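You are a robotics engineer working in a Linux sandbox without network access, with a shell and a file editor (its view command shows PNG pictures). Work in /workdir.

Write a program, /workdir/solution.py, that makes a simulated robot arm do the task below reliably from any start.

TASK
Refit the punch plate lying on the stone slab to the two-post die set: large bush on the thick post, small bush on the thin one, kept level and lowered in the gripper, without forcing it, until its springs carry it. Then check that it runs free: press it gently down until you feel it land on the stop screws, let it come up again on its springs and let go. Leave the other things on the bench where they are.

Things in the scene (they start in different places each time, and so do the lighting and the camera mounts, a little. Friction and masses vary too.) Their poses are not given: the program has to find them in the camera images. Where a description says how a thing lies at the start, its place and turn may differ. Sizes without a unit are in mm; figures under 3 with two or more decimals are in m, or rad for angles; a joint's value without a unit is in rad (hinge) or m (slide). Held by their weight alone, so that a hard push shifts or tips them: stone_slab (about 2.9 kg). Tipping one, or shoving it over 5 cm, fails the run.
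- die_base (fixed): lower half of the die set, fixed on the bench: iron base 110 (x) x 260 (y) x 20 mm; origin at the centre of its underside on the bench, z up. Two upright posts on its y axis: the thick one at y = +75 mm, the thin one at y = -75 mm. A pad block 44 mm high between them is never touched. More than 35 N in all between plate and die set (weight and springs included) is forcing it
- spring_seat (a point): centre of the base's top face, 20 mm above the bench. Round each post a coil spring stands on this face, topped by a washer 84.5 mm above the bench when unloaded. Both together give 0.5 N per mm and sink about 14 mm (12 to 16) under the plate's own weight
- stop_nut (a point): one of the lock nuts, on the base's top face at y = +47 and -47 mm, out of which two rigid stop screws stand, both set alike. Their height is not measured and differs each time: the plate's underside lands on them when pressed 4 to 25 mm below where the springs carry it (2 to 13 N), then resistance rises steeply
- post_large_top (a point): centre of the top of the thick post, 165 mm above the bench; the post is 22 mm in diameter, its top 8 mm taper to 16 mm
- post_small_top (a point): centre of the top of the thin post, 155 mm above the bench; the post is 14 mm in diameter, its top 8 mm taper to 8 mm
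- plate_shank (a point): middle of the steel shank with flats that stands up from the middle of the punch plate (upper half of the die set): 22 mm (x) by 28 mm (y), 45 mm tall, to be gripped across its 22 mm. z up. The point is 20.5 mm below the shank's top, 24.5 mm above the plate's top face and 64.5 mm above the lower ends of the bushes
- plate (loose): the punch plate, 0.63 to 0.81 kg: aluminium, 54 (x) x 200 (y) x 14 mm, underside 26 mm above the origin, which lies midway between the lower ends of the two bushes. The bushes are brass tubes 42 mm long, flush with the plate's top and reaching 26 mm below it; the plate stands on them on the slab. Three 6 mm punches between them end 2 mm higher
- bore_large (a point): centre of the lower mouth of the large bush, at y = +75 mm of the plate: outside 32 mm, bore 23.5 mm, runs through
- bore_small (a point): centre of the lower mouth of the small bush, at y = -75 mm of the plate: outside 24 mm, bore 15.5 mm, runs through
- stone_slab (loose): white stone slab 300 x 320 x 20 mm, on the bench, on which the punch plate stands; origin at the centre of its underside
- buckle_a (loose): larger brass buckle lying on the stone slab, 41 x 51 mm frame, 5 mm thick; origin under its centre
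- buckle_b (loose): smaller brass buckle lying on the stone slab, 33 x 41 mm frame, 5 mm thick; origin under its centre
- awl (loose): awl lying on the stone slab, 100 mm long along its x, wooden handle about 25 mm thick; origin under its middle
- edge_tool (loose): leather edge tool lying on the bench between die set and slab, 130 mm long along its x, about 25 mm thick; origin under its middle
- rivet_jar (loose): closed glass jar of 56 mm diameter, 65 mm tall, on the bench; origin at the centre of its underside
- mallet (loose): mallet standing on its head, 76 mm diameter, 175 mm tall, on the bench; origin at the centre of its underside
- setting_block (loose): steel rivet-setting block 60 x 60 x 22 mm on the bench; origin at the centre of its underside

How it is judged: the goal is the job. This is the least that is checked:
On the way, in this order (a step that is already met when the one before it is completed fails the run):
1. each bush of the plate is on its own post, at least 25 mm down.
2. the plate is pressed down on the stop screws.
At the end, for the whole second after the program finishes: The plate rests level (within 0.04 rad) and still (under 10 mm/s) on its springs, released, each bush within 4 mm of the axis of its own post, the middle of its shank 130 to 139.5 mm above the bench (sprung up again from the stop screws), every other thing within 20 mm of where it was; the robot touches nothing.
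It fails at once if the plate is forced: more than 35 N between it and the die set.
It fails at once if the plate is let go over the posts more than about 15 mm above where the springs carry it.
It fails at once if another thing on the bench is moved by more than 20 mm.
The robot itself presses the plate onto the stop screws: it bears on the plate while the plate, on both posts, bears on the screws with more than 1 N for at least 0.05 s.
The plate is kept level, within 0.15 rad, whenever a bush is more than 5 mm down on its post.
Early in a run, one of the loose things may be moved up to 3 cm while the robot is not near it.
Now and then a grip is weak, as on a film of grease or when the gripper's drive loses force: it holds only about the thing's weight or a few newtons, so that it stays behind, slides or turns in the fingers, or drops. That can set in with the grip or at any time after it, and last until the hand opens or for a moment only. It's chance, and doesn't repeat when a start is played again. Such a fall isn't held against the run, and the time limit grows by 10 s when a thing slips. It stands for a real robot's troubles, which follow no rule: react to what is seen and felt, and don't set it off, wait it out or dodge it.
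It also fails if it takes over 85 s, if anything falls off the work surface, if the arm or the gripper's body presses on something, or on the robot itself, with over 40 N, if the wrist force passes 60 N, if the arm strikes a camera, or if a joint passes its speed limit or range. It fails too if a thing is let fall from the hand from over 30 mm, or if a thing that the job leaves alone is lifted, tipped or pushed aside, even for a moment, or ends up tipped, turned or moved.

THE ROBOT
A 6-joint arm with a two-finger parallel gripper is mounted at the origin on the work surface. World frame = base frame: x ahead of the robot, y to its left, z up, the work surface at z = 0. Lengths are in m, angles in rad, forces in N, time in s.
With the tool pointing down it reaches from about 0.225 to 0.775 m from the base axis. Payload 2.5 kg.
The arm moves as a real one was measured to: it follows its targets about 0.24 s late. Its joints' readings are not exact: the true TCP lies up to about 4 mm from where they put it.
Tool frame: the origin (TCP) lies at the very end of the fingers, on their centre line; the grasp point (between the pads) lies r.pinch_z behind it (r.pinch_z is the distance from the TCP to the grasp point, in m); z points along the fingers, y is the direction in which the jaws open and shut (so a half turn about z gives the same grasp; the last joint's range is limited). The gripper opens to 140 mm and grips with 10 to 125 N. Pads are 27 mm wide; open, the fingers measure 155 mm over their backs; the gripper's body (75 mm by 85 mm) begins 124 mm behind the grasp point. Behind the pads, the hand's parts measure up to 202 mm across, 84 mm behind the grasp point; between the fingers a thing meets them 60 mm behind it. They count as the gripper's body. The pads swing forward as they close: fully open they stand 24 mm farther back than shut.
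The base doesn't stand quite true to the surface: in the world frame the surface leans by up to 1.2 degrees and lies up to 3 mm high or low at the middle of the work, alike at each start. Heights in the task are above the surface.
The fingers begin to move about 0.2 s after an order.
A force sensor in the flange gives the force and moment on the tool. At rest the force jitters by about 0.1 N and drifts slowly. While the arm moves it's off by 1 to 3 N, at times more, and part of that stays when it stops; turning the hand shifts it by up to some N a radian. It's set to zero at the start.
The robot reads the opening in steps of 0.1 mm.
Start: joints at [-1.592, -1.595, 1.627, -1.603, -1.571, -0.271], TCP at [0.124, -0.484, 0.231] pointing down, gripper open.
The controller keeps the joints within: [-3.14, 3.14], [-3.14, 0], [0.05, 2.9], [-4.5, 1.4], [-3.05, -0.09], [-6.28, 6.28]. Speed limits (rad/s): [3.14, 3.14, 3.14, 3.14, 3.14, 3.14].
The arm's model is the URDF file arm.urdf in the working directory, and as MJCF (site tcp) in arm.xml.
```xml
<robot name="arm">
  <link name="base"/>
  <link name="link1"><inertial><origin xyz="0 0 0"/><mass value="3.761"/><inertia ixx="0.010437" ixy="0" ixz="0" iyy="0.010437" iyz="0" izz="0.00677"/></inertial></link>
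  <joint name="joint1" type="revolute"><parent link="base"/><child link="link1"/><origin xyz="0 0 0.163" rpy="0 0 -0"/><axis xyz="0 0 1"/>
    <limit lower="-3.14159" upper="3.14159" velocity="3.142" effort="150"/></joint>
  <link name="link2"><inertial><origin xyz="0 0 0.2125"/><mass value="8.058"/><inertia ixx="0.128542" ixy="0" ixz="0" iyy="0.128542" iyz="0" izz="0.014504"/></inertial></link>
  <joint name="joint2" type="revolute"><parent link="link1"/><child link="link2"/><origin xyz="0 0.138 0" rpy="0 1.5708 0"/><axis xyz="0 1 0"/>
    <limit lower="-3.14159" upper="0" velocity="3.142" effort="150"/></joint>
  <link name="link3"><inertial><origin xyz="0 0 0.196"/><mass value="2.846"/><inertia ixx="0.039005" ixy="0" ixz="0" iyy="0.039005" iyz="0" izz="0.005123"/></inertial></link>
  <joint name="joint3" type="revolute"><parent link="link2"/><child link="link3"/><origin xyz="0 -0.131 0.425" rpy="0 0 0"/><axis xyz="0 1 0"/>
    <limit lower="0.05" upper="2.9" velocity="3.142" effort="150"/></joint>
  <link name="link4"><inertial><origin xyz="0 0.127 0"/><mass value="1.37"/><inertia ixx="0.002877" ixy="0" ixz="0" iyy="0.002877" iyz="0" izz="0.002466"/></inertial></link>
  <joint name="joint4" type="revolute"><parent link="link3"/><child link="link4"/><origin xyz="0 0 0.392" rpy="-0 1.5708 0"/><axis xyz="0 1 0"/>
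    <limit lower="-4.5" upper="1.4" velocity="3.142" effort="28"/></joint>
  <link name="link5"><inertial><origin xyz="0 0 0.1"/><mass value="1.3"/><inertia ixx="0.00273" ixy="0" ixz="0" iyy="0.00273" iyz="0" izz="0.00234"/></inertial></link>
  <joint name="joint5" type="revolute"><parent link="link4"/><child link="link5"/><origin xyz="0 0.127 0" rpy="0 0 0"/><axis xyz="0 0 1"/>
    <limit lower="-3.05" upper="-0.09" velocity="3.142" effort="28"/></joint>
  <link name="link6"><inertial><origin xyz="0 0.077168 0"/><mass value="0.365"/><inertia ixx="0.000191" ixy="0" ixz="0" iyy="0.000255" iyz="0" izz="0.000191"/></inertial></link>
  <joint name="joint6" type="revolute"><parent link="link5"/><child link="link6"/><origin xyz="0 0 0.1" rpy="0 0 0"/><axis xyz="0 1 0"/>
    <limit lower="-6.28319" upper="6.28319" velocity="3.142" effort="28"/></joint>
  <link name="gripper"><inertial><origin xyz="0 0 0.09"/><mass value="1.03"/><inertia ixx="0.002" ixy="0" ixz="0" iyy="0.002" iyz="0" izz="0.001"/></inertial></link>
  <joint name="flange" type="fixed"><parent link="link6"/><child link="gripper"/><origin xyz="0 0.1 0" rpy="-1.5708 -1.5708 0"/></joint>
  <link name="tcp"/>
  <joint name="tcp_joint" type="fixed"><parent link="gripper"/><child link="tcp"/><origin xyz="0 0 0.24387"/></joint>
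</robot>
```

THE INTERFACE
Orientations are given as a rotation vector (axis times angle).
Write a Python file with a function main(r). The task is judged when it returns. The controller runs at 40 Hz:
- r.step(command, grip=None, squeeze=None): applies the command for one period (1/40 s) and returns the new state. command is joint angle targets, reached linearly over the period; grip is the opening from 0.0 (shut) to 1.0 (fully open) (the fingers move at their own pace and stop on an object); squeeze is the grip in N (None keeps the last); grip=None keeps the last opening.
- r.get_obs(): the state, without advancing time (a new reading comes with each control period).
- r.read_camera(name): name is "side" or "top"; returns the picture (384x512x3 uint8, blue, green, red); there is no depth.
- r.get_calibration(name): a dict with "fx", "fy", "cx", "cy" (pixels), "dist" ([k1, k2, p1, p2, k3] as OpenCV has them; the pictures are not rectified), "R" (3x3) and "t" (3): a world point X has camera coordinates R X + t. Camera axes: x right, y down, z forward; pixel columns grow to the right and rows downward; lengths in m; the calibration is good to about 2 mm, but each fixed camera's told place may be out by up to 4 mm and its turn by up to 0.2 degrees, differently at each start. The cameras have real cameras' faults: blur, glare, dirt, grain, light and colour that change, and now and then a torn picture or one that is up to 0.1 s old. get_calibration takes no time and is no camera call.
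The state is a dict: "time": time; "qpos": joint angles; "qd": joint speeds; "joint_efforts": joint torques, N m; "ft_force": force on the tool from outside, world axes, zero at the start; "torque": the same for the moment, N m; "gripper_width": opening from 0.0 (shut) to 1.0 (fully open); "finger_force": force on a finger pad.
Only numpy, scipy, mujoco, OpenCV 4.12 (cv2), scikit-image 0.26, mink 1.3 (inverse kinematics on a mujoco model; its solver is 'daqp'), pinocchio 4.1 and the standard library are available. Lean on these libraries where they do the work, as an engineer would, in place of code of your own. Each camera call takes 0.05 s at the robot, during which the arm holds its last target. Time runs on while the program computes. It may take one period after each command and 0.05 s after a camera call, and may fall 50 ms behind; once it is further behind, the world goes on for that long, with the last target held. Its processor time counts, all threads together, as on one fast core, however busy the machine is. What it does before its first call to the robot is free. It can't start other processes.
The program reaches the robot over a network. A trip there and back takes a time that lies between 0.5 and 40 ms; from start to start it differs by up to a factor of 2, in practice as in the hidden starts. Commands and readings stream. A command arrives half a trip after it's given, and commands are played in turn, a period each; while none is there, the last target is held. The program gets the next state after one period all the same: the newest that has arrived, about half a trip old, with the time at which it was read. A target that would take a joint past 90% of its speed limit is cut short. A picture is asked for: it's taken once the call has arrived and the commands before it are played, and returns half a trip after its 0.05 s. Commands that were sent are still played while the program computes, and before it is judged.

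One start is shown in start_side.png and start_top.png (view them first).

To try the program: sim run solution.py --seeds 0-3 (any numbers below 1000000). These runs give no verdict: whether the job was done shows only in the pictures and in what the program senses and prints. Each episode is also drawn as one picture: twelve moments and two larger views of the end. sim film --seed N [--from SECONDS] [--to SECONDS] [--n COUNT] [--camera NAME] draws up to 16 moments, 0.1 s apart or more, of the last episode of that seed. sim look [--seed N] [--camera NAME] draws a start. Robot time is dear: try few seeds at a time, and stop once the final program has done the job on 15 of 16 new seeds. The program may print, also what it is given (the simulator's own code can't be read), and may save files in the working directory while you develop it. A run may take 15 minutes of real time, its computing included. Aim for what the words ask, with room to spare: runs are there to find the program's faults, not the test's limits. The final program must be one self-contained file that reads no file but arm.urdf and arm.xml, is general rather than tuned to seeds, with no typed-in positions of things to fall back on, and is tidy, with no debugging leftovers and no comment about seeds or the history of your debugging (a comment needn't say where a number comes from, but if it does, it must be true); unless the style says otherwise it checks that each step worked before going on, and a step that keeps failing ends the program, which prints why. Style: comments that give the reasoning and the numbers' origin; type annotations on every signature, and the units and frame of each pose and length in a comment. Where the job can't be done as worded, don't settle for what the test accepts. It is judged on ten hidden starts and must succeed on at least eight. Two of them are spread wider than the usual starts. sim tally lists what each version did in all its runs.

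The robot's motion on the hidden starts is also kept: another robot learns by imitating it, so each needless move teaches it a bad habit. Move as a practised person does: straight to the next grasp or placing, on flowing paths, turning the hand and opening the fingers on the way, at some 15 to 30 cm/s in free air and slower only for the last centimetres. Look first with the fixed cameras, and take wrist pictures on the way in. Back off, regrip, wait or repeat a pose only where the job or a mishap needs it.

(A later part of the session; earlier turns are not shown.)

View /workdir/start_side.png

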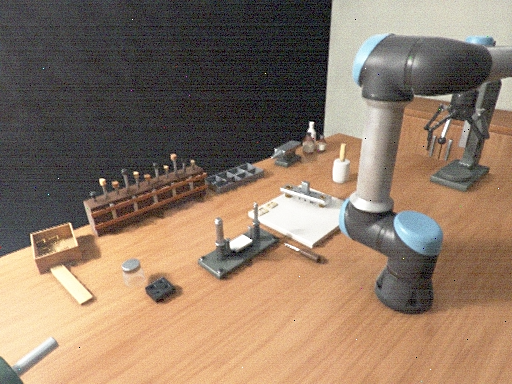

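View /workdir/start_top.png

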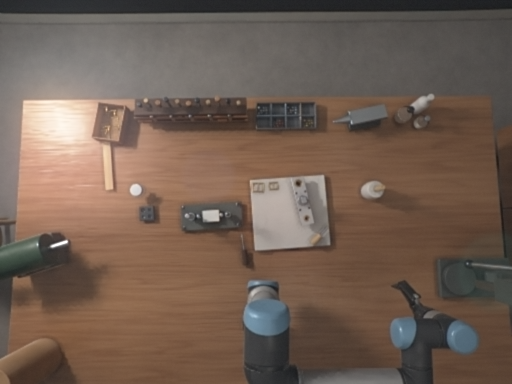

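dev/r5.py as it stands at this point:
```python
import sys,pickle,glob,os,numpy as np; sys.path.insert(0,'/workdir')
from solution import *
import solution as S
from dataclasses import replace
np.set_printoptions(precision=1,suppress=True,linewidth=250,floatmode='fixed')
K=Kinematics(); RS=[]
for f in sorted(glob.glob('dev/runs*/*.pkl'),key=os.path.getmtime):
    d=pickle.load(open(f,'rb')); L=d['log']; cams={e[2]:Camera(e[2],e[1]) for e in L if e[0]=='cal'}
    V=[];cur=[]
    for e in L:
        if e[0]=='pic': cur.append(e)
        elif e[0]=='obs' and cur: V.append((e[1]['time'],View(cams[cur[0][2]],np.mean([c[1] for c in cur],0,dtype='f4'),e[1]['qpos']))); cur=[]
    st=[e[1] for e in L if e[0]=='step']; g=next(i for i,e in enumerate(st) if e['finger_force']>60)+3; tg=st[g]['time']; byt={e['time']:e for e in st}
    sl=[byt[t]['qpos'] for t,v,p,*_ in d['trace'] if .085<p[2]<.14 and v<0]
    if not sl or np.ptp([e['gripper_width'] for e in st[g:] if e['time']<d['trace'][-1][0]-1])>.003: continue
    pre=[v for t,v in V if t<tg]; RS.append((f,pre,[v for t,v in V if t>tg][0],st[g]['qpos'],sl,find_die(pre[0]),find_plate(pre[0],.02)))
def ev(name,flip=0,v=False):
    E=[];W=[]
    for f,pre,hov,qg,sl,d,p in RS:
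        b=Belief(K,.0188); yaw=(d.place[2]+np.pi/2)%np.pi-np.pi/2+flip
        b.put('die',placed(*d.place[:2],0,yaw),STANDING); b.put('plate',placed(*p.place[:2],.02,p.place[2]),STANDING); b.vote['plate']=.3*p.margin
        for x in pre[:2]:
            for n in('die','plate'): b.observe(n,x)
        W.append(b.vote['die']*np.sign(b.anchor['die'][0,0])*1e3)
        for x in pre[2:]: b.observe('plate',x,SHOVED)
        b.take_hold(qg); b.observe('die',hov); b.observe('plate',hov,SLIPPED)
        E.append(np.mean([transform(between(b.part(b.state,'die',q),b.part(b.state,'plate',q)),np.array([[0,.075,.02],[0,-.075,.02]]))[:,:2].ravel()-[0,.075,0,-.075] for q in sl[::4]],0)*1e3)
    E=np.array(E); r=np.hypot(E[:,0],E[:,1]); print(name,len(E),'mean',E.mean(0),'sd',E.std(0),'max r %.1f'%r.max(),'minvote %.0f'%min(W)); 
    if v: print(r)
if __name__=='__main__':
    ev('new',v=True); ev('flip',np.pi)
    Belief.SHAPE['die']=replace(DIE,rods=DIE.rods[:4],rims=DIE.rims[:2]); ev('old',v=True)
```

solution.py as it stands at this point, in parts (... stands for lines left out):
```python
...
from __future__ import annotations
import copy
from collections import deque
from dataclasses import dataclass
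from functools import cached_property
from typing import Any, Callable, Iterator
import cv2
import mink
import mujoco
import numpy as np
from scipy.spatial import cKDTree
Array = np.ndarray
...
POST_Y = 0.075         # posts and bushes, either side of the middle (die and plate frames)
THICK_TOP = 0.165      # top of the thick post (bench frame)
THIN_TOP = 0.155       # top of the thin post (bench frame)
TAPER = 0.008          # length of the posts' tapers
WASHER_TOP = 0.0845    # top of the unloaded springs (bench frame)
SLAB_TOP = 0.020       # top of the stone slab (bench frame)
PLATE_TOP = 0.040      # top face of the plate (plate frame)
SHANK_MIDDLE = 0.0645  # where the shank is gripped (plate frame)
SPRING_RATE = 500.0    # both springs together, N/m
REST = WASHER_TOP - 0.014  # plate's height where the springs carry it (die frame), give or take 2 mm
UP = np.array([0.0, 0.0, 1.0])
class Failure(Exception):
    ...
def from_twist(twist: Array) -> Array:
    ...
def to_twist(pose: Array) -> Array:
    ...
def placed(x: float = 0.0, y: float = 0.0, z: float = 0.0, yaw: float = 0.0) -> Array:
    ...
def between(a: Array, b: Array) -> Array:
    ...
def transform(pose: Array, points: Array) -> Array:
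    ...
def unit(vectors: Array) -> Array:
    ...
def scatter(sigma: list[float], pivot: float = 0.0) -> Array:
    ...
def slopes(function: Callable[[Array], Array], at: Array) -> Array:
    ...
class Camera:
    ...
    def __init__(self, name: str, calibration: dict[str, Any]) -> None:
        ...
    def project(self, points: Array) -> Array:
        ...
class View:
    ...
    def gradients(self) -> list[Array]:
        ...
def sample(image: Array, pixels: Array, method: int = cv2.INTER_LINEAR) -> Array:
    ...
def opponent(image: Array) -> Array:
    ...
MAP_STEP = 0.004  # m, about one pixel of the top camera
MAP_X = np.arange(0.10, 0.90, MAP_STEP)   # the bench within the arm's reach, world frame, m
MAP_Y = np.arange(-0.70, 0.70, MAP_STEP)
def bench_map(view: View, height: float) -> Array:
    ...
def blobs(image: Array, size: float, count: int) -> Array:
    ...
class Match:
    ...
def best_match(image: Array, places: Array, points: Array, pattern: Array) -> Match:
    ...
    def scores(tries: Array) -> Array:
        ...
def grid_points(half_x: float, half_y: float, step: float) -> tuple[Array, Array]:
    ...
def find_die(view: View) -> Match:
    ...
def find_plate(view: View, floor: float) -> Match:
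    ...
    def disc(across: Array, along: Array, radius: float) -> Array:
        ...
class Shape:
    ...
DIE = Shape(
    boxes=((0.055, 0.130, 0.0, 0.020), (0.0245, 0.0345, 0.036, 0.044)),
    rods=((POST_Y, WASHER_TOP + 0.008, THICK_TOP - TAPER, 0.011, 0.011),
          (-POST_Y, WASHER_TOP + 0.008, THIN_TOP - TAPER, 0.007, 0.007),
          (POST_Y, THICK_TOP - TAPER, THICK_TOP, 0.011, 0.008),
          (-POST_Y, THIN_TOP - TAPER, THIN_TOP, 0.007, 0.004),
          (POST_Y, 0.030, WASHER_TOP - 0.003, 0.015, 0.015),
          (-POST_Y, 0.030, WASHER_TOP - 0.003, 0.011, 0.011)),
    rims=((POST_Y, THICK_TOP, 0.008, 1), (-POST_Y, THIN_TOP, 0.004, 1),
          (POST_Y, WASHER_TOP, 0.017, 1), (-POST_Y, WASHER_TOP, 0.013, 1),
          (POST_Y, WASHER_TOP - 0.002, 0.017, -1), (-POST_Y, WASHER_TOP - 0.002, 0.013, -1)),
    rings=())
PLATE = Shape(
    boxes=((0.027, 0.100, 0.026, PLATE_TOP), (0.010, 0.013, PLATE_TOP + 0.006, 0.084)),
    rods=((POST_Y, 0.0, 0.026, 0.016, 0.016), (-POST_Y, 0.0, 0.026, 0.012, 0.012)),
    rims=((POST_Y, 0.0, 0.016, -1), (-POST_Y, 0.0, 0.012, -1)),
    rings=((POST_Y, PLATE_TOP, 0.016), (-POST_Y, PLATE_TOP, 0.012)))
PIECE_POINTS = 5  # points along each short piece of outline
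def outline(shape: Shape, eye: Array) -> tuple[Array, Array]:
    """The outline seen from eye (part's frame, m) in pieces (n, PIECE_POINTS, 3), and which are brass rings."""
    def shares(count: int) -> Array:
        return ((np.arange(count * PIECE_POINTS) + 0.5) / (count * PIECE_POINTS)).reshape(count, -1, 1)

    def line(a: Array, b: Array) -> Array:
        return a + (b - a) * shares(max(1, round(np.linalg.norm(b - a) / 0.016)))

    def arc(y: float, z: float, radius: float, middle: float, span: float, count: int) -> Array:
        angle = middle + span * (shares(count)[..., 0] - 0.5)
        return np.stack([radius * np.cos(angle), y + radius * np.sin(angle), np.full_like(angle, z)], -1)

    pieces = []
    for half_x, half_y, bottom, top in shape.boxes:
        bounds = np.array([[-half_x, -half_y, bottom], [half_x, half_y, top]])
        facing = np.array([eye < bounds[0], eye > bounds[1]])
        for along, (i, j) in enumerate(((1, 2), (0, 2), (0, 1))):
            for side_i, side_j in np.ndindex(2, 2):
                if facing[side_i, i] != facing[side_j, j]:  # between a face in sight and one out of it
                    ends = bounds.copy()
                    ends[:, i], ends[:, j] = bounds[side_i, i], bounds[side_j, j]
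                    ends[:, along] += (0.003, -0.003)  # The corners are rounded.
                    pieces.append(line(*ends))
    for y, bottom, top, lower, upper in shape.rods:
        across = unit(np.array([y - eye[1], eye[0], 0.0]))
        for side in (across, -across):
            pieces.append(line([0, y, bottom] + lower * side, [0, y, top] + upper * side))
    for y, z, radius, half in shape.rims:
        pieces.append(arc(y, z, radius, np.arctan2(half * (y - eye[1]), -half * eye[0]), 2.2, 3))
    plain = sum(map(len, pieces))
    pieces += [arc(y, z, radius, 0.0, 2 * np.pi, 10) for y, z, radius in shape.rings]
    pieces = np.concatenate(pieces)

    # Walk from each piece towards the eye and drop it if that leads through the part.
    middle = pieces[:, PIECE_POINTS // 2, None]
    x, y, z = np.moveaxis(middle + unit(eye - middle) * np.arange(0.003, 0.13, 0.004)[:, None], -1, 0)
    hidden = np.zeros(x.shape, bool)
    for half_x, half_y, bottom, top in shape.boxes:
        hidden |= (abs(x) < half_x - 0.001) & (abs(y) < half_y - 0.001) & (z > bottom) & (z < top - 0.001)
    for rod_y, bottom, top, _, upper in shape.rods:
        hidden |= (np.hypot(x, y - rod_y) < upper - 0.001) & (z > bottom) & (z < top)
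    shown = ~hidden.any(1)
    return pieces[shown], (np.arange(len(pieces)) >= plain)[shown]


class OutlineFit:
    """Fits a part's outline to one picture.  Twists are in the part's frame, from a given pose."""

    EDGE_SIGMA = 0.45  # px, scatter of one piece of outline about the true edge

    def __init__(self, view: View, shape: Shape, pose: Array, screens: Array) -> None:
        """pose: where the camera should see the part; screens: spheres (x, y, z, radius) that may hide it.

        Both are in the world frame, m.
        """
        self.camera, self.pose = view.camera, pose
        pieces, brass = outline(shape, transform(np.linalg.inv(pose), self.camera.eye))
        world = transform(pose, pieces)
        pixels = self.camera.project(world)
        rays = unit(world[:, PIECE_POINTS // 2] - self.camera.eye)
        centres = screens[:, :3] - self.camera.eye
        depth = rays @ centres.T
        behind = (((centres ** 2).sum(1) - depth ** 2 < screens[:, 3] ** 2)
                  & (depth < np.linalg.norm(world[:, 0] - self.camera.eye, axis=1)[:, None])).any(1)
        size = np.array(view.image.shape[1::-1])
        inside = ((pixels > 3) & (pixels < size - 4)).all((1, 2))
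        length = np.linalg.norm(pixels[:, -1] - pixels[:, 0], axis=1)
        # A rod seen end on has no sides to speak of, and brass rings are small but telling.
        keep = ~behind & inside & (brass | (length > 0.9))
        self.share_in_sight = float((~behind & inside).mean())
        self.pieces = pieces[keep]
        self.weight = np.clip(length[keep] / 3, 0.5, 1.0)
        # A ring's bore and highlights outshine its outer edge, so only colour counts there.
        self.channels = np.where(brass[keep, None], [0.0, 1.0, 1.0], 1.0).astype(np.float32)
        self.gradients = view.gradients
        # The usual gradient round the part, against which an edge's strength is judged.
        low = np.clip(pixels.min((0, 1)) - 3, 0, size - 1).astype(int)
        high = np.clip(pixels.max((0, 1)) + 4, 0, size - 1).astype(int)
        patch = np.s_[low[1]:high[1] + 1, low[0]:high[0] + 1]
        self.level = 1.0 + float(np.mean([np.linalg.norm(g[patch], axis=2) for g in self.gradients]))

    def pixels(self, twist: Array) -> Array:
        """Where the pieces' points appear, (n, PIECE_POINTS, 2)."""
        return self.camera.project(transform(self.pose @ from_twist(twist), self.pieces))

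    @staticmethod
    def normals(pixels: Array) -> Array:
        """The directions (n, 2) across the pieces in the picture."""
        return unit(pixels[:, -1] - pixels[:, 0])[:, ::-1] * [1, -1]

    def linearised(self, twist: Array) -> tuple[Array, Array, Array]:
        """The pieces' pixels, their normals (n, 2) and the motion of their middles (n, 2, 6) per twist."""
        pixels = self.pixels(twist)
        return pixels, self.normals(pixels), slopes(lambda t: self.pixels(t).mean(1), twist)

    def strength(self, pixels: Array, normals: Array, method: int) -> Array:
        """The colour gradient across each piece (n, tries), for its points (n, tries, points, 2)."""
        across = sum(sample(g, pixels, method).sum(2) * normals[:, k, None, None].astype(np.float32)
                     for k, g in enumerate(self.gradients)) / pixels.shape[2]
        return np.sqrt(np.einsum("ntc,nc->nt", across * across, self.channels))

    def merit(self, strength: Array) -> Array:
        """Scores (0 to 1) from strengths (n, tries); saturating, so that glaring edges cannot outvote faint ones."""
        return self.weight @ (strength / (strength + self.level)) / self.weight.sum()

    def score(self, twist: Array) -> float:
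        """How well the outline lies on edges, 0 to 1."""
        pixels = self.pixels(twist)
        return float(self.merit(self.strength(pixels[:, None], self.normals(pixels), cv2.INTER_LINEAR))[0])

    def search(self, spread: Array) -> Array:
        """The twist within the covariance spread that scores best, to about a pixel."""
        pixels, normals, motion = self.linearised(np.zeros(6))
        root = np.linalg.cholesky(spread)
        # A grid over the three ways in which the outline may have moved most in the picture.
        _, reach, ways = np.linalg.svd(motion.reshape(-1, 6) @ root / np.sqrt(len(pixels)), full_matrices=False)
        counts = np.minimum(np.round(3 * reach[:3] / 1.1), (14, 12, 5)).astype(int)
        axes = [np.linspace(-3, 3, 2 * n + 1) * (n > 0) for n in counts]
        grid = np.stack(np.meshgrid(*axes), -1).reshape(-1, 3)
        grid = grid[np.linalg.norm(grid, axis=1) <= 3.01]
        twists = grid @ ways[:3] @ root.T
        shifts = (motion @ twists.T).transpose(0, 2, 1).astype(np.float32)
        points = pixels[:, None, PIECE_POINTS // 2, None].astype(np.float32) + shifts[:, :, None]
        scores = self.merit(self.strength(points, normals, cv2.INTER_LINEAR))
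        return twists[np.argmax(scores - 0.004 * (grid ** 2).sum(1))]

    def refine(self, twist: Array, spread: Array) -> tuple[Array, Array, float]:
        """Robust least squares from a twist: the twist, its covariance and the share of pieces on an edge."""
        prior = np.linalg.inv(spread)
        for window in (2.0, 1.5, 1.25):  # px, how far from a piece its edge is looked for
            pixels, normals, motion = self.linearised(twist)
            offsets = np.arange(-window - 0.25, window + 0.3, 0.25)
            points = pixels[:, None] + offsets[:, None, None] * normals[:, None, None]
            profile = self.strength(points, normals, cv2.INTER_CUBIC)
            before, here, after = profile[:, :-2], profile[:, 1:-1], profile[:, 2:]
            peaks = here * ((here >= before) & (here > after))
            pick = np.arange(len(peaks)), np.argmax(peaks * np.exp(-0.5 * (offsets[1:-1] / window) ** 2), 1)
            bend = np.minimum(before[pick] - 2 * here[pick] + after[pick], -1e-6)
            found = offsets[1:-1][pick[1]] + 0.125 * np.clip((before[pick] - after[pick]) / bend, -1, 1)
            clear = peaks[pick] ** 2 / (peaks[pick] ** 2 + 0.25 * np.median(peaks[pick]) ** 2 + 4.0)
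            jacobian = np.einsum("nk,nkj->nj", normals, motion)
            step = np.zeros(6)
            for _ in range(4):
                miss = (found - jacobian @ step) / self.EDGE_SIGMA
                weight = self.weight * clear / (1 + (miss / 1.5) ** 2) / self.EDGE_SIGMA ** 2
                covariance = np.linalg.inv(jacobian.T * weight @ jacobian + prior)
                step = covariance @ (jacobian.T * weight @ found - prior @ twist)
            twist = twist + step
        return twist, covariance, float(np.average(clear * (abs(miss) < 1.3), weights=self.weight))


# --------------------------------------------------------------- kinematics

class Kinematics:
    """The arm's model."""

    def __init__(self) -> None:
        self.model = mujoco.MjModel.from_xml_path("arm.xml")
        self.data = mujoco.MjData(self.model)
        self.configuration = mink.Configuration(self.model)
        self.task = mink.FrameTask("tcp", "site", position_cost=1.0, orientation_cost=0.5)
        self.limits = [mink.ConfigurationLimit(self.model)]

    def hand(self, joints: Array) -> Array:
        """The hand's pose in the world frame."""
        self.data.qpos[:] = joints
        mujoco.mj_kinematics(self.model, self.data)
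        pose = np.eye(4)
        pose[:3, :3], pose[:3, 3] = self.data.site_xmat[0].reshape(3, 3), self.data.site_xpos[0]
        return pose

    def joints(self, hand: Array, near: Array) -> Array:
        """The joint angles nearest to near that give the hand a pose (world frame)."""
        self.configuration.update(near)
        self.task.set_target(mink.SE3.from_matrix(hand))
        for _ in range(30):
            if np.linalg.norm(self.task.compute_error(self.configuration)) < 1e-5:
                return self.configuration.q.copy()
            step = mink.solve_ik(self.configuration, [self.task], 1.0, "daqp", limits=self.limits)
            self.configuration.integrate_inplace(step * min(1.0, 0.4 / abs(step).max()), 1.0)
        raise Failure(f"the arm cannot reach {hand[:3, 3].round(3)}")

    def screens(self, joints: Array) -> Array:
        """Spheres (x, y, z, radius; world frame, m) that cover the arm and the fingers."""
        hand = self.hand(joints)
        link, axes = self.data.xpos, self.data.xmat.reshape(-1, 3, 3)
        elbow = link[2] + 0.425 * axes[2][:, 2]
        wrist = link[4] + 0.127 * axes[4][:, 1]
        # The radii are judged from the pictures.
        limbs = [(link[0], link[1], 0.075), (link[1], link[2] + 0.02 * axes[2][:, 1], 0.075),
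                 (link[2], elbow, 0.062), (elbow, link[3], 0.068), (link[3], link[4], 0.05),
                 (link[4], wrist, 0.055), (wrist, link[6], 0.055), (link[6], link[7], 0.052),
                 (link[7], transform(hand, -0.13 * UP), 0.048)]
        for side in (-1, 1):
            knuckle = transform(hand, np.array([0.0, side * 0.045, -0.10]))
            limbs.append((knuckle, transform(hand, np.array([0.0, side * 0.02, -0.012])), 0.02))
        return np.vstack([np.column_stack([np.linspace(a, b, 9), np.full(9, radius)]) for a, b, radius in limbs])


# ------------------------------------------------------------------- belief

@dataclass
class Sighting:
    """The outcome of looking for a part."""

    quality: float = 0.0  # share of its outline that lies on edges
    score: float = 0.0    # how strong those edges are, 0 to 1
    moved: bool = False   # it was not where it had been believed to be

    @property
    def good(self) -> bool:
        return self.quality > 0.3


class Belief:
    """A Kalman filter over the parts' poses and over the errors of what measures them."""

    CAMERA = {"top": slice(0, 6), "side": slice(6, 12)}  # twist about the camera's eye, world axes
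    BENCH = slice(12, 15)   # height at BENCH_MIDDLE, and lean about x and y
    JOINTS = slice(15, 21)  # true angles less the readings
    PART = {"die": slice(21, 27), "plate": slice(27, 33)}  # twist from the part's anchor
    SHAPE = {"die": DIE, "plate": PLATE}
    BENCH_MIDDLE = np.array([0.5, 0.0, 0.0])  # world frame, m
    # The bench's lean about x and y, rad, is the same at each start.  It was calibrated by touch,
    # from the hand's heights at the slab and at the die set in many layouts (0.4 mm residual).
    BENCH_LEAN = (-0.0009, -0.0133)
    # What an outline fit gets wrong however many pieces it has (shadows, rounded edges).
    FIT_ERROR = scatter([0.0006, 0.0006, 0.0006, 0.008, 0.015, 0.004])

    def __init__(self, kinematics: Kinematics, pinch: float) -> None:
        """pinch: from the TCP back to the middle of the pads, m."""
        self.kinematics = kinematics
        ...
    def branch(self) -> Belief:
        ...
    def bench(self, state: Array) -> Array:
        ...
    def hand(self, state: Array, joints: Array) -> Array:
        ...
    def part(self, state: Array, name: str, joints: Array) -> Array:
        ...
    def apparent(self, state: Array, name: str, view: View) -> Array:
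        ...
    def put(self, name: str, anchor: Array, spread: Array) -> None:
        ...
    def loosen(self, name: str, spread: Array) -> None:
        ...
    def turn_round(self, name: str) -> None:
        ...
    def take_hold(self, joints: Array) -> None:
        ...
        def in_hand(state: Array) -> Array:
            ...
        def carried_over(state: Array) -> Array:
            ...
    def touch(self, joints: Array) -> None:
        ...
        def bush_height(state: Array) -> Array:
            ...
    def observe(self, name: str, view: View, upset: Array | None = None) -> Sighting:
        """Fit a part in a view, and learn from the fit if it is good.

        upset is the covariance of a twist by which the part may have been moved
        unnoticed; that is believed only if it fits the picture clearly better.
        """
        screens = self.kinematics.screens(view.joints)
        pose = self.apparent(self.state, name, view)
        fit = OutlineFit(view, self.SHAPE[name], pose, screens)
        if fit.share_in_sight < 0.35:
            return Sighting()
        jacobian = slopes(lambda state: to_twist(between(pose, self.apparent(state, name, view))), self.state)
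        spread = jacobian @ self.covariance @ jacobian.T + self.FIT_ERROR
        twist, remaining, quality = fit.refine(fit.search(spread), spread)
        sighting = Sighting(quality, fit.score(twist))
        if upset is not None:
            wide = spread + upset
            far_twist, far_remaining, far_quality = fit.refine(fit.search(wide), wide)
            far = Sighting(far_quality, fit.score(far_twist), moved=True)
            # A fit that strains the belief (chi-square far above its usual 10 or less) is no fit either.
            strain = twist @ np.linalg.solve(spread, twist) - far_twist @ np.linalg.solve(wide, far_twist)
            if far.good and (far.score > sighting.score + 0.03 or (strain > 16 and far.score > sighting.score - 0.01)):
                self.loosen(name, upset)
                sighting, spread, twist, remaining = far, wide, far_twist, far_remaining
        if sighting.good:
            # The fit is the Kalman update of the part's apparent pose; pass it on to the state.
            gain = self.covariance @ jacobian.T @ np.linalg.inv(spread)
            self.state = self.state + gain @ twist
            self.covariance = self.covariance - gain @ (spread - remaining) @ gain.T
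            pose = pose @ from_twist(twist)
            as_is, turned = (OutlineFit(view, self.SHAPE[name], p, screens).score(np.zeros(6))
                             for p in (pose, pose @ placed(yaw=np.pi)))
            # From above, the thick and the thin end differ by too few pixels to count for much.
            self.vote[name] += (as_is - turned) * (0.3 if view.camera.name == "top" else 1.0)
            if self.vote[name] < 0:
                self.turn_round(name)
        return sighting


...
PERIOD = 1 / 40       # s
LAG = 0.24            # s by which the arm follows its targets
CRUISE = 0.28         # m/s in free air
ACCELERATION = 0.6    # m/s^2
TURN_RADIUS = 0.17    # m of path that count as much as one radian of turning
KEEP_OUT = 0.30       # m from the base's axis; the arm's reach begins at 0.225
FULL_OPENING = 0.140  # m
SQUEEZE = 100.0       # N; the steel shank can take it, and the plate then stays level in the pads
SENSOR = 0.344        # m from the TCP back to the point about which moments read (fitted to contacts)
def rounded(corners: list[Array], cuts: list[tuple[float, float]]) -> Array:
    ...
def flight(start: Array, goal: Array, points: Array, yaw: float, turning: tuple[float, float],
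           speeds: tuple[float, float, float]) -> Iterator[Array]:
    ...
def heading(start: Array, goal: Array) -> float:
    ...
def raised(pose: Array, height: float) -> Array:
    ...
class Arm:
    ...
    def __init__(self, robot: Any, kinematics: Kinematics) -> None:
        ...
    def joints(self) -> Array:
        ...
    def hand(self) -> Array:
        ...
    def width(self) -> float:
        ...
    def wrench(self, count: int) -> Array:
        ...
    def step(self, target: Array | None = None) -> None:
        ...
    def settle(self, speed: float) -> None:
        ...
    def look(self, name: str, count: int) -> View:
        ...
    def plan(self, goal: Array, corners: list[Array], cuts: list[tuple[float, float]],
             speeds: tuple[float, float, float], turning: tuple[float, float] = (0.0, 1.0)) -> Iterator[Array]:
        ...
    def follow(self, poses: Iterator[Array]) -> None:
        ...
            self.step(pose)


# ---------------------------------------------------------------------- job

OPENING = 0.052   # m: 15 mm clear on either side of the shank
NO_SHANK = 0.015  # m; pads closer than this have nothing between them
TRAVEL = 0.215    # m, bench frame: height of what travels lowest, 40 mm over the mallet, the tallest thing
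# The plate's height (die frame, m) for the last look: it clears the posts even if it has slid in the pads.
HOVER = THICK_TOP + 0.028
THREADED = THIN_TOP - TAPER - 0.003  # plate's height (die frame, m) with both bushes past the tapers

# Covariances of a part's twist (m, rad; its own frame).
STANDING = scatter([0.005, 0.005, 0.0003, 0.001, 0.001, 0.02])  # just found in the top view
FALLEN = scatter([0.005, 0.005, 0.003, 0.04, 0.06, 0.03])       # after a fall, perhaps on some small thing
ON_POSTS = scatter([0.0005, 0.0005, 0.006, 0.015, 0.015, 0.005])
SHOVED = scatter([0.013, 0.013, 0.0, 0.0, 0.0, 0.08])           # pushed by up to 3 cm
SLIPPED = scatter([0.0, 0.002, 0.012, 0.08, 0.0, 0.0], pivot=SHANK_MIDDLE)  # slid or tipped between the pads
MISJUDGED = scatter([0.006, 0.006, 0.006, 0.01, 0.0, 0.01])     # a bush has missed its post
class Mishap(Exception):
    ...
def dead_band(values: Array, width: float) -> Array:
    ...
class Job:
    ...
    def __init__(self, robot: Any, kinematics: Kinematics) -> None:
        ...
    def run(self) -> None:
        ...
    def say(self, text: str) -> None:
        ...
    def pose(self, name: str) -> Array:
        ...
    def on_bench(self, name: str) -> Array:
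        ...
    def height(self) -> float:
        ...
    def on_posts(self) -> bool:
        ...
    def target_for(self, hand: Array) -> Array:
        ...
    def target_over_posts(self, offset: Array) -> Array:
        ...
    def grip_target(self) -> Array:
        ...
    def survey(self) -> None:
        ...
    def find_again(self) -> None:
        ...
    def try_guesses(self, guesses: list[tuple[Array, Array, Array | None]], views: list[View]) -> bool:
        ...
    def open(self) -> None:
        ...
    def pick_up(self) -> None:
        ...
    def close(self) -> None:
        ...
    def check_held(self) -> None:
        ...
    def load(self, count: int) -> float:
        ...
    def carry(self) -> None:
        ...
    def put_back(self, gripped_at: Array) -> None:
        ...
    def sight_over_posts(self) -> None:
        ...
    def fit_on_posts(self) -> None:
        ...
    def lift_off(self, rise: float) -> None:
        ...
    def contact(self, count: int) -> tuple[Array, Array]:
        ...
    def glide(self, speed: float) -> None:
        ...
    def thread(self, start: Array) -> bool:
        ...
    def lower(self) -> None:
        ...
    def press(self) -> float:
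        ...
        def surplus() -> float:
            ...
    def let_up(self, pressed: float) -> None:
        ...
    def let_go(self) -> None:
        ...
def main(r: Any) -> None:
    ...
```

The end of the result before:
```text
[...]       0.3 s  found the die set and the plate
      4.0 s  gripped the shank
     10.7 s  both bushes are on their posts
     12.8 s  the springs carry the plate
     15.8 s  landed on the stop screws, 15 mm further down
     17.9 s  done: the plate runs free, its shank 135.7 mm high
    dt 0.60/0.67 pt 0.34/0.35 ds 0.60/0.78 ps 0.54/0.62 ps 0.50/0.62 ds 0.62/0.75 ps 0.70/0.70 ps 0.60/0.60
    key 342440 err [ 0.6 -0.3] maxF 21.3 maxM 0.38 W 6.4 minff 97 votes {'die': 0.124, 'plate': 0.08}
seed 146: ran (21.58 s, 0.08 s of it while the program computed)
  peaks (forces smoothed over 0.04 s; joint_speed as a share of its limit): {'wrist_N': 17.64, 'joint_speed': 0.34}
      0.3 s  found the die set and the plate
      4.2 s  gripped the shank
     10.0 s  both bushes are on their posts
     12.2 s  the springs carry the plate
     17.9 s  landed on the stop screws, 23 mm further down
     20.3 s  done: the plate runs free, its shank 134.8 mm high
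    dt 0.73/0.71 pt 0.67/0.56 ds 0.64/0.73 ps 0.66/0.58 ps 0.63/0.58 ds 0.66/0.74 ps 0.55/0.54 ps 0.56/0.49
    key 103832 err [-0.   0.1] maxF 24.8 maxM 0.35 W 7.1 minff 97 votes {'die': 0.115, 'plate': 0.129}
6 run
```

```bash
cd /workdir; sed -i 's/^TRAVEL = 0.215    # m, bench frame: height of what travels lowest, 40 mm over the mallet, the tallest thing/TRAVEL = 0.215    # m above the bench for finger tips or bushes: 40 mm over the mallet, the tallest thing/' solution.py; grep -c '' solution.py; grep -n '^class \|^def \|^# ---' solution.py; sed -n '1,60p' solution.py; python - <<'E'
import pickle,numpy as np,sys
sys.path.insert(0,'.'); from solution import *
K=Kinematics(); L=pickle.load(open('dev/runs/483314.pkl','rb'))['log']; st=[e[1] for e in L if e[0]=='step']
t=np.array([e['time'] for e in st]); p=np.array([K.hand(e['qpos'])[:3,3] for e in st]); T=np.arange(.3,t[-1],.15); P=np.column_stack([np.interp(T,t,c) for c in p.T])
print((np.linalg.norm(np.diff(P,axis=0),axis=1)/.15*100).round().astype(int))
E
cp pics/$(ls -t pics | grep '^film.*_133' | head -1) /tmp/a.png
```

View /tmp/a.png

```text
1330
49:class Failure(Exception):
53:# ----------------------------------------------------------------- geometry
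55:def from_twist(twist: Array) -> Array:
63:def to_twist(pose: Array) -> Array:
71:def placed(x: float = 0.0, y: float = 0.0, z: float = 0.0, yaw: float = 0.0) -> Array:
76:def between(a: Array, b: Array) -> Array:
81:def transform(pose: Array, points: Array) -> Array:
86:def unit(vectors: Array) -> Array:
91:def scatter(sigma: list[float], pivot: float = 0.0) -> Array:
98:def slopes(function: Callable[[Array], Array], at: Array) -> Array:
104:# ------------------------------------------------------------------ cameras
106:class Camera:
131:class View:
145:def sample(image: Array, pixels: Array, method: int = cv2.INTER_LINEAR) -> Array:
152:def opponent(image: Array) -> Array:
162:# --------------------------------------------- first search in the top view
169:def bench_map(view: View, height: float) -> Array:
175:def blobs(image: Array, size: float, count: int) -> Array:
187:class Match:
195:def best_match(image: Array, places: Array, points: Array, pattern: Array) -> Match:
220:def grid_points(half_x: float, half_y: float, step: float) -> tuple[Array, Array]:
226:def find_die(view: View) -> Match:
243:def find_plate(view: View, floor: float) -> Match:
274:# ------------------------------------------------------------- outline fits
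277:class Shape:
309:def outline(shape: Shape, eye: Array) -> tuple[Array, Array]:
354:class OutlineFit:
460:# --------------------------------------------------------------- kinematics
462:class Kinematics:
508:# ------------------------------------------------------------------- belief
511:class Sighting:
523:class Belief:
674:# ------------------------------------------------------------------- motion
687:def rounded(corners: list[Array], cuts: list[tuple[float, float]]) -> Array:
706:def flight(start: Array, goal: Array, points: Array, yaw: float, turning: tuple[float, float],
730:def heading(start: Array, goal: Array) -> float:
736:def raised(pose: Array, height: float) -> Array:
741:class Arm:
816:# ---------------------------------------------------------------------- job
834:class Mishap(Exception):
838:def dead_band(values: Array, width: float) -> Array:
843:class Job:
1324:def main(r: Any) -> None:
"""Refit the punch plate to its two-post die set and check that it runs free.

The fixed cameras find the parts by fitting their outlines.  One Kalman filter
holds the parts' poses together with the errors of the cameras, of the joint
readings and of the bench's lean, so that a last side view of the plate above
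the posts tells how it lies against them to about a millimetre.  From there on
the hand goes by feel.

Units are m, rad, N and s.  A pose is a 4 x 4 matrix; a twist is a shift and a
rotation vector (6 numbers).  Frames:
  world  the arm's base frame;
  bench  the work surface (z = 0), which leans a little in the world;
  die    origin under the middle of the die set, thick post towards +y;
  plate  origin midway between the bushes' lower ends, large bush towards +y;
  hand   the TCP: z along the fingers, jaws along y.
"""
from __future__ import annotations

import copy
from collections import deque
from dataclasses import dataclass
from functools import cached_property
from typing import Any, Callable, Iterator

import cv2
import mink
import mujoco
import numpy as np
from scipy.spatial import cKDTree

Array = np.ndarray
cv2.setNumThreads(1)  # The time of all threads is charged, so more of them gain nothing.

# Sizes from the task's description, m.
POST_Y = 0.075         # posts and bushes, either side of the middle (die and plate frames)
THICK_TOP = 0.165      # top of the thick post (bench frame)
THIN_TOP = 0.155       # top of the thin post (bench frame)
TAPER = 0.008          # length of the posts' tapers
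WASHER_TOP = 0.0845    # top of the unloaded springs (bench frame)
SLAB_TOP = 0.020       # top of the stone slab (bench frame)
PLATE_TOP = 0.040      # top face of the plate (plate frame)
SHANK_MIDDLE = 0.0645  # where the shank is gripped (plate frame)
SPRING_RATE = 500.0    # both springs together, N/m
REST = WASHER_TOP - 0.014  # plate's height where the springs carry it (die frame), give or take 2 mm

UP = np.array([0.0, 0.0, 1.0])


class Failure(Exception):
    """A step that cannot be completed; the message says why."""


# ----------------------------------------------------------------- geometry

def from_twist(twist: Array) -> Array:
    """The pose with the twist's shift (m) and rotation vector (rad)."""
    pose = np.eye(4)
    pose[:3, :3] = cv2.Rodrigues(np.array(twist[3:], float))[0]
    pose[:3, 3] = twist[:3]
    return pose
[ 0  1  5 11 18 21 20 20 19 19 19 20 22 25 26 23 16 11 11 11 10  5  2  0
  0  1  6 14 22 26 27 26 25 25 25 24 24 23 23 23 23 24 24 25 25 26 27 24
 16  8  3  1  0  1  3  4  4  3  2  2  1  1  1  1  1  1  1  1  1  1  1  1
  1  2  3  4  5  5  5  5  5  4  3  2  2  1  1  1  1  1  1  1  1  1  1  0
  0  0  0  0  0  0  0  0  0  0  0  0  0  0  0  0  0  0  0  0  2  2  3  2
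  2  1  0  0  1  6 12 14]
```

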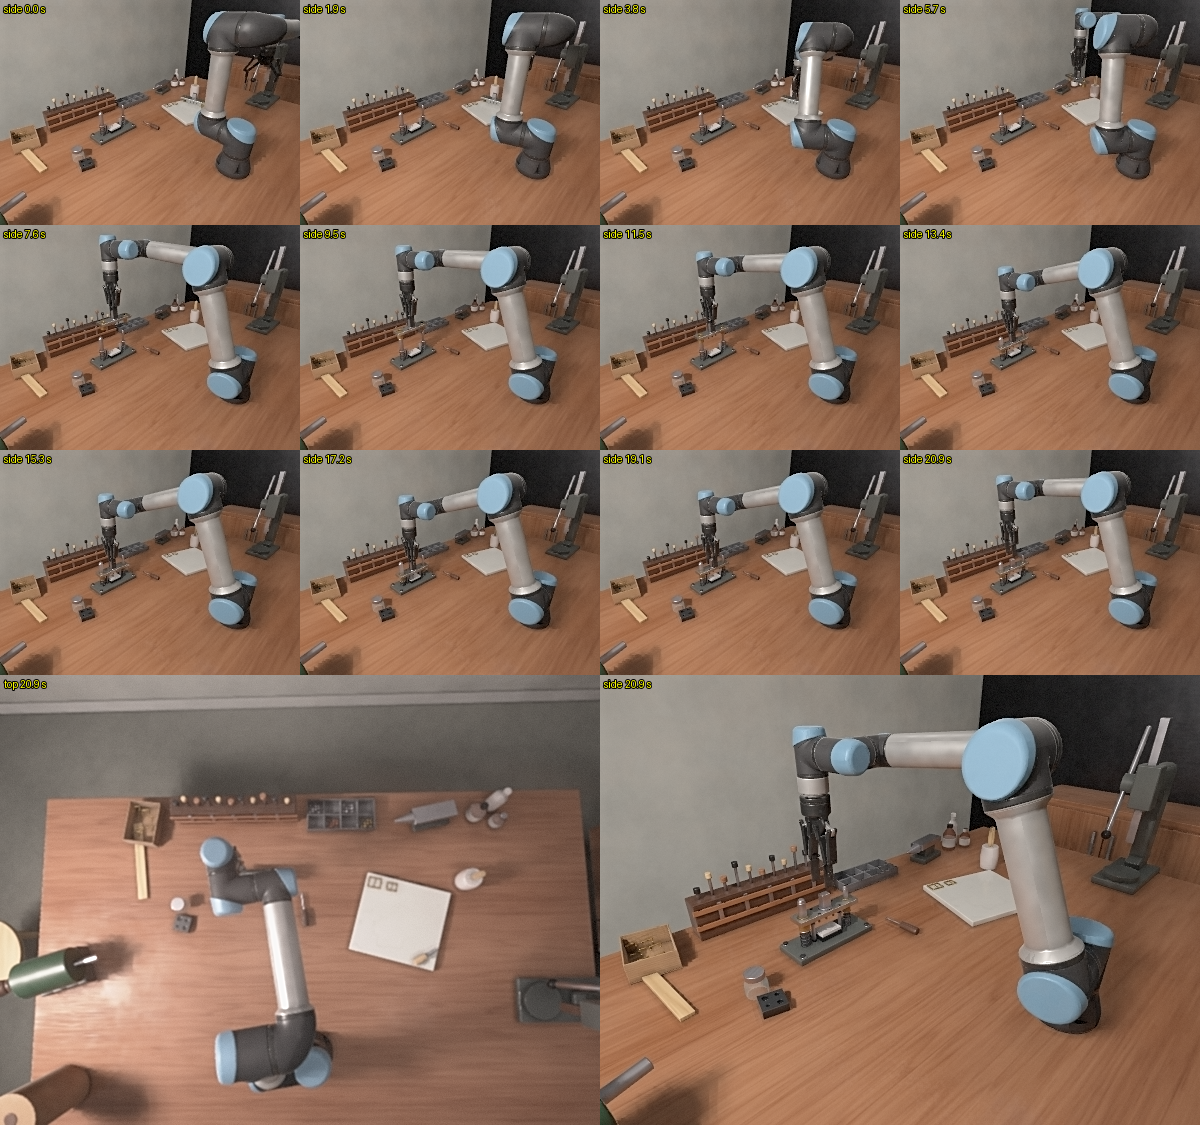

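```bash
cd /workdir; cat > dev/r6.py <<'E'
import sys; sys.path.insert(0,'dev')
src=open('dev/r5.py').read().replace("if not sl or np.ptp([e['gripper_width'] for e in st[g:] if e['time']<d['trace'][-1][0]-1])>.003: continue","if not sl or ('runs/369751' not in f and np.ptp([e['gripper_width'] for e in st[g:] if e['time']<d['trace'][-1][0]-1])>.003): continue\n    if 'runs/369751' in f: print('slip run is number',len(RS))").replace("b.observe('plate',hov,SLIPPED)","b.loosen('plate',SLIPPED); b.observe('plate',hov)").replace("E.append(np.mean([transform(","E.append(np.mean([transform(")
src=src[:src.index("if __name__")]+"ev('loosened',v=True)"
exec(src)
E
OMP_NUM_THREADS=1 python dev/r6.py
```

```text
slip run is number 15
loosened 26 mean [-2.1  2.3 -2.0  2.4] sd [1.8 1.7 1.7 1.9] max r 8.6 minvote 28
[1.1 1.9 3.8 2.6 4.8 1.7 1.6 3.7 7.0 2.2 3.7 4.0 3.8 1.1 1.4 4.0 0.5 6.5 1.9 5.8 1.9 6.2 8.6 2.8 4.9 2.3]
```

```bash
cd /workdir; python - <<'E'
s=open('solution.py').read()
s=s.replace('''0.015, 0.004])

    def __init__''','''0.015, 0.004])
    # Blur makes an outline seem a little larger or smaller, so its size says little about its distance.
    DEPTH_ERROR = 0.02  # m

    def __init__''')
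s=s.replace('''        spread = jacobian @ self.covariance @ jacobian.T + self.FIT_ERROR
''','''        ray = np.append(unit(transform(np.linalg.inv(pose), view.camera.eye)), np.zeros(3)) * self.DEPTH_ERROR
        spread = jacobian @ self.covariance @ jacobian.T + self.FIT_ERROR + np.outer(ray, ray)
''')
open('solution.py','w').write(s)
E
sed -i "s/+\"ev('loosened',v=True)\"/+\"for D in(0,.005,.01,.02): Belief.DEPTH_ERROR=D; ev(f'loose {D}',v=True)\"/" dev/r6.py
cat > dev/r7.py <<'E'
import sys; sys.path.insert(0,'dev')
from r5 import *
for D in(0,.005,.01,.02): Belief.DEPTH_ERROR=D; ev(f'nominal {D}',v=True)
E
OMP_NUM_THREADS=1 python dev/r6.py & OMP_NUM_THREADS=1 python dev/r7.py > /tmp/o7; wait; cat /tmp/o7
```

```text
slip run is number 15
loose 0 26 mean [-2.1  2.3 -2.0  2.4] sd [1.8 1.7 1.7 1.9] max r 8.6 minvote 28
[1.1 1.9 3.8 2.6 4.8 1.7 1.6 3.7 7.0 2.2 3.7 4.0 3.8 1.1 1.4 4.0 0.5 6.5 1.9 5.8 1.9 6.2 8.6 2.8 4.9 2.3]
loose 0.005 26 mean [-1.6  1.9 -1.3  2.0] sd [1.6 1.7 1.5 1.8] max r 7.0 minvote 28
[1.2 1.2 3.2 1.5 4.4 0.6 1.5 2.4 6.8 1.8 3.6 3.5 2.8 0.7 0.7 3.3 1.0 5.8 1.7 5.4 1.7 5.0 7.0 2.7 2.7 1.5]
loose 0.01 26 mean [-1.0  1.4 -0.6  1.5] sd [1.5 1.6 1.5 1.8] max r 6.5 minvote 28
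[1.6 0.9 2.4 0.7 3.6 0.4 1.2 1.4 6.5 1.3 3.4 3.2 2.0 0.4 0.1 2.7 2.4 4.6 1.2 4.2 1.4 3.9 5.6 2.5 0.7 0.8]
loose 0.02 26 mean [-0.6 -4.8 -0.1  6.8] sd [ 1.5 28.7  1.5 29.1] max r 148.0 minvote 26
[  2.3   0.7   1.5   0.9   2.9   0.7   1.1   0.6   6.0   0.8   3.2   3.1   1.2   1.0   0.7 148.0   3.3   3.1   0.9   3.5   1.2   3.3   4.8   2.3   0.6   0.2]
nominal 0 25 mean [0.3 0.4 0.2 0.4] sd [0.8 0.7 0.8 0.7] max r 2.2 minvote 28
[1.1 1.0 0.7 0.9 2.0 2.1 1.3 1.1 1.2 0.6 0.7 0.8 0.3 0.6 0.2 0.5 2.2 1.2 0.6 1.7 1.9 0.3 1.3 0.8 0.1]
nominal 0.005 25 mean [0.2 0.3 0.4 0.3] sd [0.7 0.7 0.8 0.7] max r 2.2 minvote 28
[0.9 1.0 0.6 0.9 1.9 1.8 1.2 1.0 1.1 0.7 0.5 0.9 0.4 0.4 0.2 0.5 2.2 1.1 0.5 1.5 1.8 0.4 1.2 0.6 0.0]
nominal 0.01 25 mean [0.2 0.3 0.5 0.3] sd [0.7 0.7 0.8 0.7] max r 2.1 minvote 28
[0.6 1.0 0.5 0.9 1.7 1.8 1.2 1.0 1.0 0.9 0.3 0.9 0.4 0.4 0.2 0.5 2.1 1.0 0.4 1.3 1.7 0.4 1.1 0.5 0.1]
nominal 0.02 25 mean [0.1 0.2 0.6 0.2] sd [0.7 0.7 0.7 0.7] max r 2.1 minvote 26
[0.5 1.0 0.5 1.0 1.4 1.7 1.3 1.1 0.9 0.7 0.2 1.0 0.4 0.5 0.1 0.5 2.1 1.0 0.5 1.3 1.7 0.5 1.0 0.8 0.2]
```

```bash
cd /workdir; cat > dev/r8.py <<'E'
import sys; sys.path.insert(0,'dev')
exec(open('dev/r5.py').read().replace("if not sl or np.ptp","if 0 and np.ptp").split('def ev(')[0])
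for f,pre,hov,qg,sl,d,p in RS:
    b=Belief(K,.0188); b.put('die',placed(*d.place[:2],0,d.place[2]),STANDING); b.put('plate',placed(*p.place[:2],.02,p.place[2]),STANDING); b.vote['plate']=.3*p.margin; o=[b.vote['plate']]
    for x in pre[:2]:
        for n in('die','plate'): b.observe(n,x)
        o.append(b.vote['plate'])
    b.observe('plate',pre[2],SHOVED); o.append(b.vote['plate']); b.take_hold(qg); b.observe('die',hov); r=[]
    for w in(0,1):
        c=b.branch()
        if w:c.turn_round('plate')
        c.vote['plate']=1; s=c.observe('plate',hov,SLIPPED); r+=[c.vote['plate']-1,s.score,s.quality]
    print('%22s'%f,np.diff([0]+o)*1e3,'| as is %.0f turned %.0f  dscore %.0f dq %.0f'%(r[0]*1e3,r[3]*1e3,(r[1]-r[4])*1e3,(r[2]-r[5])*1e3))
E
OMP_NUM_THREADS=1 python dev/r8.py
```

```text
  dev/runs0/353405.pkl [42.0  1.7 23.1 24.1] | as is 9 turned -22  dscore 4 dq 90
  dev/runs0/143624.pkl [31.7  3.5  8.5  8.8] | as is 33 turned -31  dscore 35 dq 151
   dev/runs0/22367.pkl [28.1  2.1  4.2  4.9] | as is 47 turned -11  dscore 67 dq 214
  dev/runs0/213869.pkl [30.3  0.9 10.2  4.2] | as is 12 turned -13  dscore 15 dq 52
  dev/runs0/235626.pkl [42.7  2.2 12.1 17.4] | as is 28 turned -27  dscore 28 dq 177
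  dev/runs0/263597.pkl [40.8  1.7 13.9 11.8] | as is -3 turned 4  dscore -1 dq 41
   dev/runs0/18264.pkl [52.6  3.2 20.6 19.6] | as is 45 turned -42  dscore 43 dq 199
  dev/runs0/205560.pkl [19.8  3.2 25.4 20.6] | as is 11 turned -8  dscore 8 dq 131
   dev/runs0/90534.pkl [48.5  2.4 12.1 11.1] | as is 38 turned -33  dscore 38 dq 186
  dev/runs0/315755.pkl [28.9  1.7 21.9 23.1] | as is 3 turned -5  dscore 14 dq 89
   dev/runs0/55286.pkl [40.7  3.0  2.8 -2.6] | as is 29 turned -28  dscore 27 dq 223
  dev/runs0/369751.pkl [9.8 3.2 0.0 0.0] | as is -14 turned 25  dscore -51 dq -82
  dev/runs0/101194.pkl [26.0  2.4 24.4 25.5] | as is 5 turned -4  dscore 6 dq 66
  dev/runs0/280204.pkl [31.5  2.0 21.8 24.7] | as is -8 turned -11  dscore -8 dq 19
    dev/runs/22367.pkl [28.1  2.1  4.2  4.0] | as is 47 turned -46  dscore 49 dq 222
    dev/runs/55286.pkl [40.7  3.0  2.8 -0.5] | as is 21 turned -10  dscore 21 dq 29
    dev/runs/15899.pkl [31.7  1.3 16.2 18.5] | as is 9 turned -11  dscore 9 dq 70
   dev/runs/285919.pkl [45.5  3.9 13.5 14.9] | as is 32 turned -28  dscore 36 dq 144
   dev/runs/369751.pkl [9.8 3.2 0.0 0.0] | as is -8 turned 27  dscore -52 dq -118
   dev/runs/310831.pkl [54.8  3.5  9.1  7.6] | as is 22 turned -22  dscore 23 dq 149
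   dev/runs/420158.pkl [23.5  2.2  4.2  7.0] | as is 24 turned -24  dscore 13 dq 79
   dev/runs/225706.pkl [32.8  2.5  2.9  2.9] | as is 18 turned -13  dscore 19 dq 11
    dev/runs/97545.pkl [49.8  3.8  4.4  3.9] | as is 10 turned -5  dscore 7 dq 104
     dev/runs/2521.pkl [50.1  1.6 13.8 13.3] | as is 18 turned -12  dscore 12 dq 105
   dev/runs/162087.pkl [24.3  3.4  8.1  8.2] | as is 0 turned 7  dscore -5 dq 49
   dev/runs/380859.pkl [26.2  2.2 20.4 20.2] | as is 3 turned -0  dscore -1 dq 23
   dev/runs/304316.pkl [32.9  3.5 25.1 19.7] | as is 0 turned 1  dscore 4 dq 148
   dev/runs/306920.pkl [43.2  2.4  8.0  5.9] | as is 3 turned -14  dscore 0 dq 114
    dev/runs/73516.pkl [27.2  1.7  1.8  0.7] | as is 5 turned -3  dscore 6 dq 37
   dev/runs/174801.pkl [37.9  2.2 16.6 16.3] | as is 16 turned 0  dscore 56 dq 94
   dev/runs/178121.pkl [45.6  3.0 13.9 11.0] | as is 8 turned -4  dscore -0 dq 18
   dev/runs/305438.pkl [46.6  2.6 10.5  9.9] | as is 16 turned -14  dscore 12 dq 40
   dev/runs/498198.pkl [36.2  2.2 31.4  5.5] | as is 2 turned 2  dscore 5 dq 26
   dev/runs/483314.pkl [18.6  2.7  1.7  6.9] | as is 22 turned -20  dscore 26 dq 84
   dev/runs/342126.pkl [53.4  1.4  0.0  0.0] | as is 26 turned -21  dscore 28 dq 158
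   dev/runs/119576.pkl [70.2  8.4 39.3 46.3] | as is 5 turned -4  dscore 3 dq 101
   dev/runs/410388.pkl [47.6  2.4 15.1 13.2] | as is 15 turned -11  dscore 20 dq 113
   dev/runs/342440.pkl [ 20.9   0.3 -11.0  -6.4] | as is 32 turned -28  dscore 31 dq 241
   dev/runs/103832.pkl [43.4  2.3 25.5 24.4] | as is 19 turned -18  dscore 21 dq 72
```

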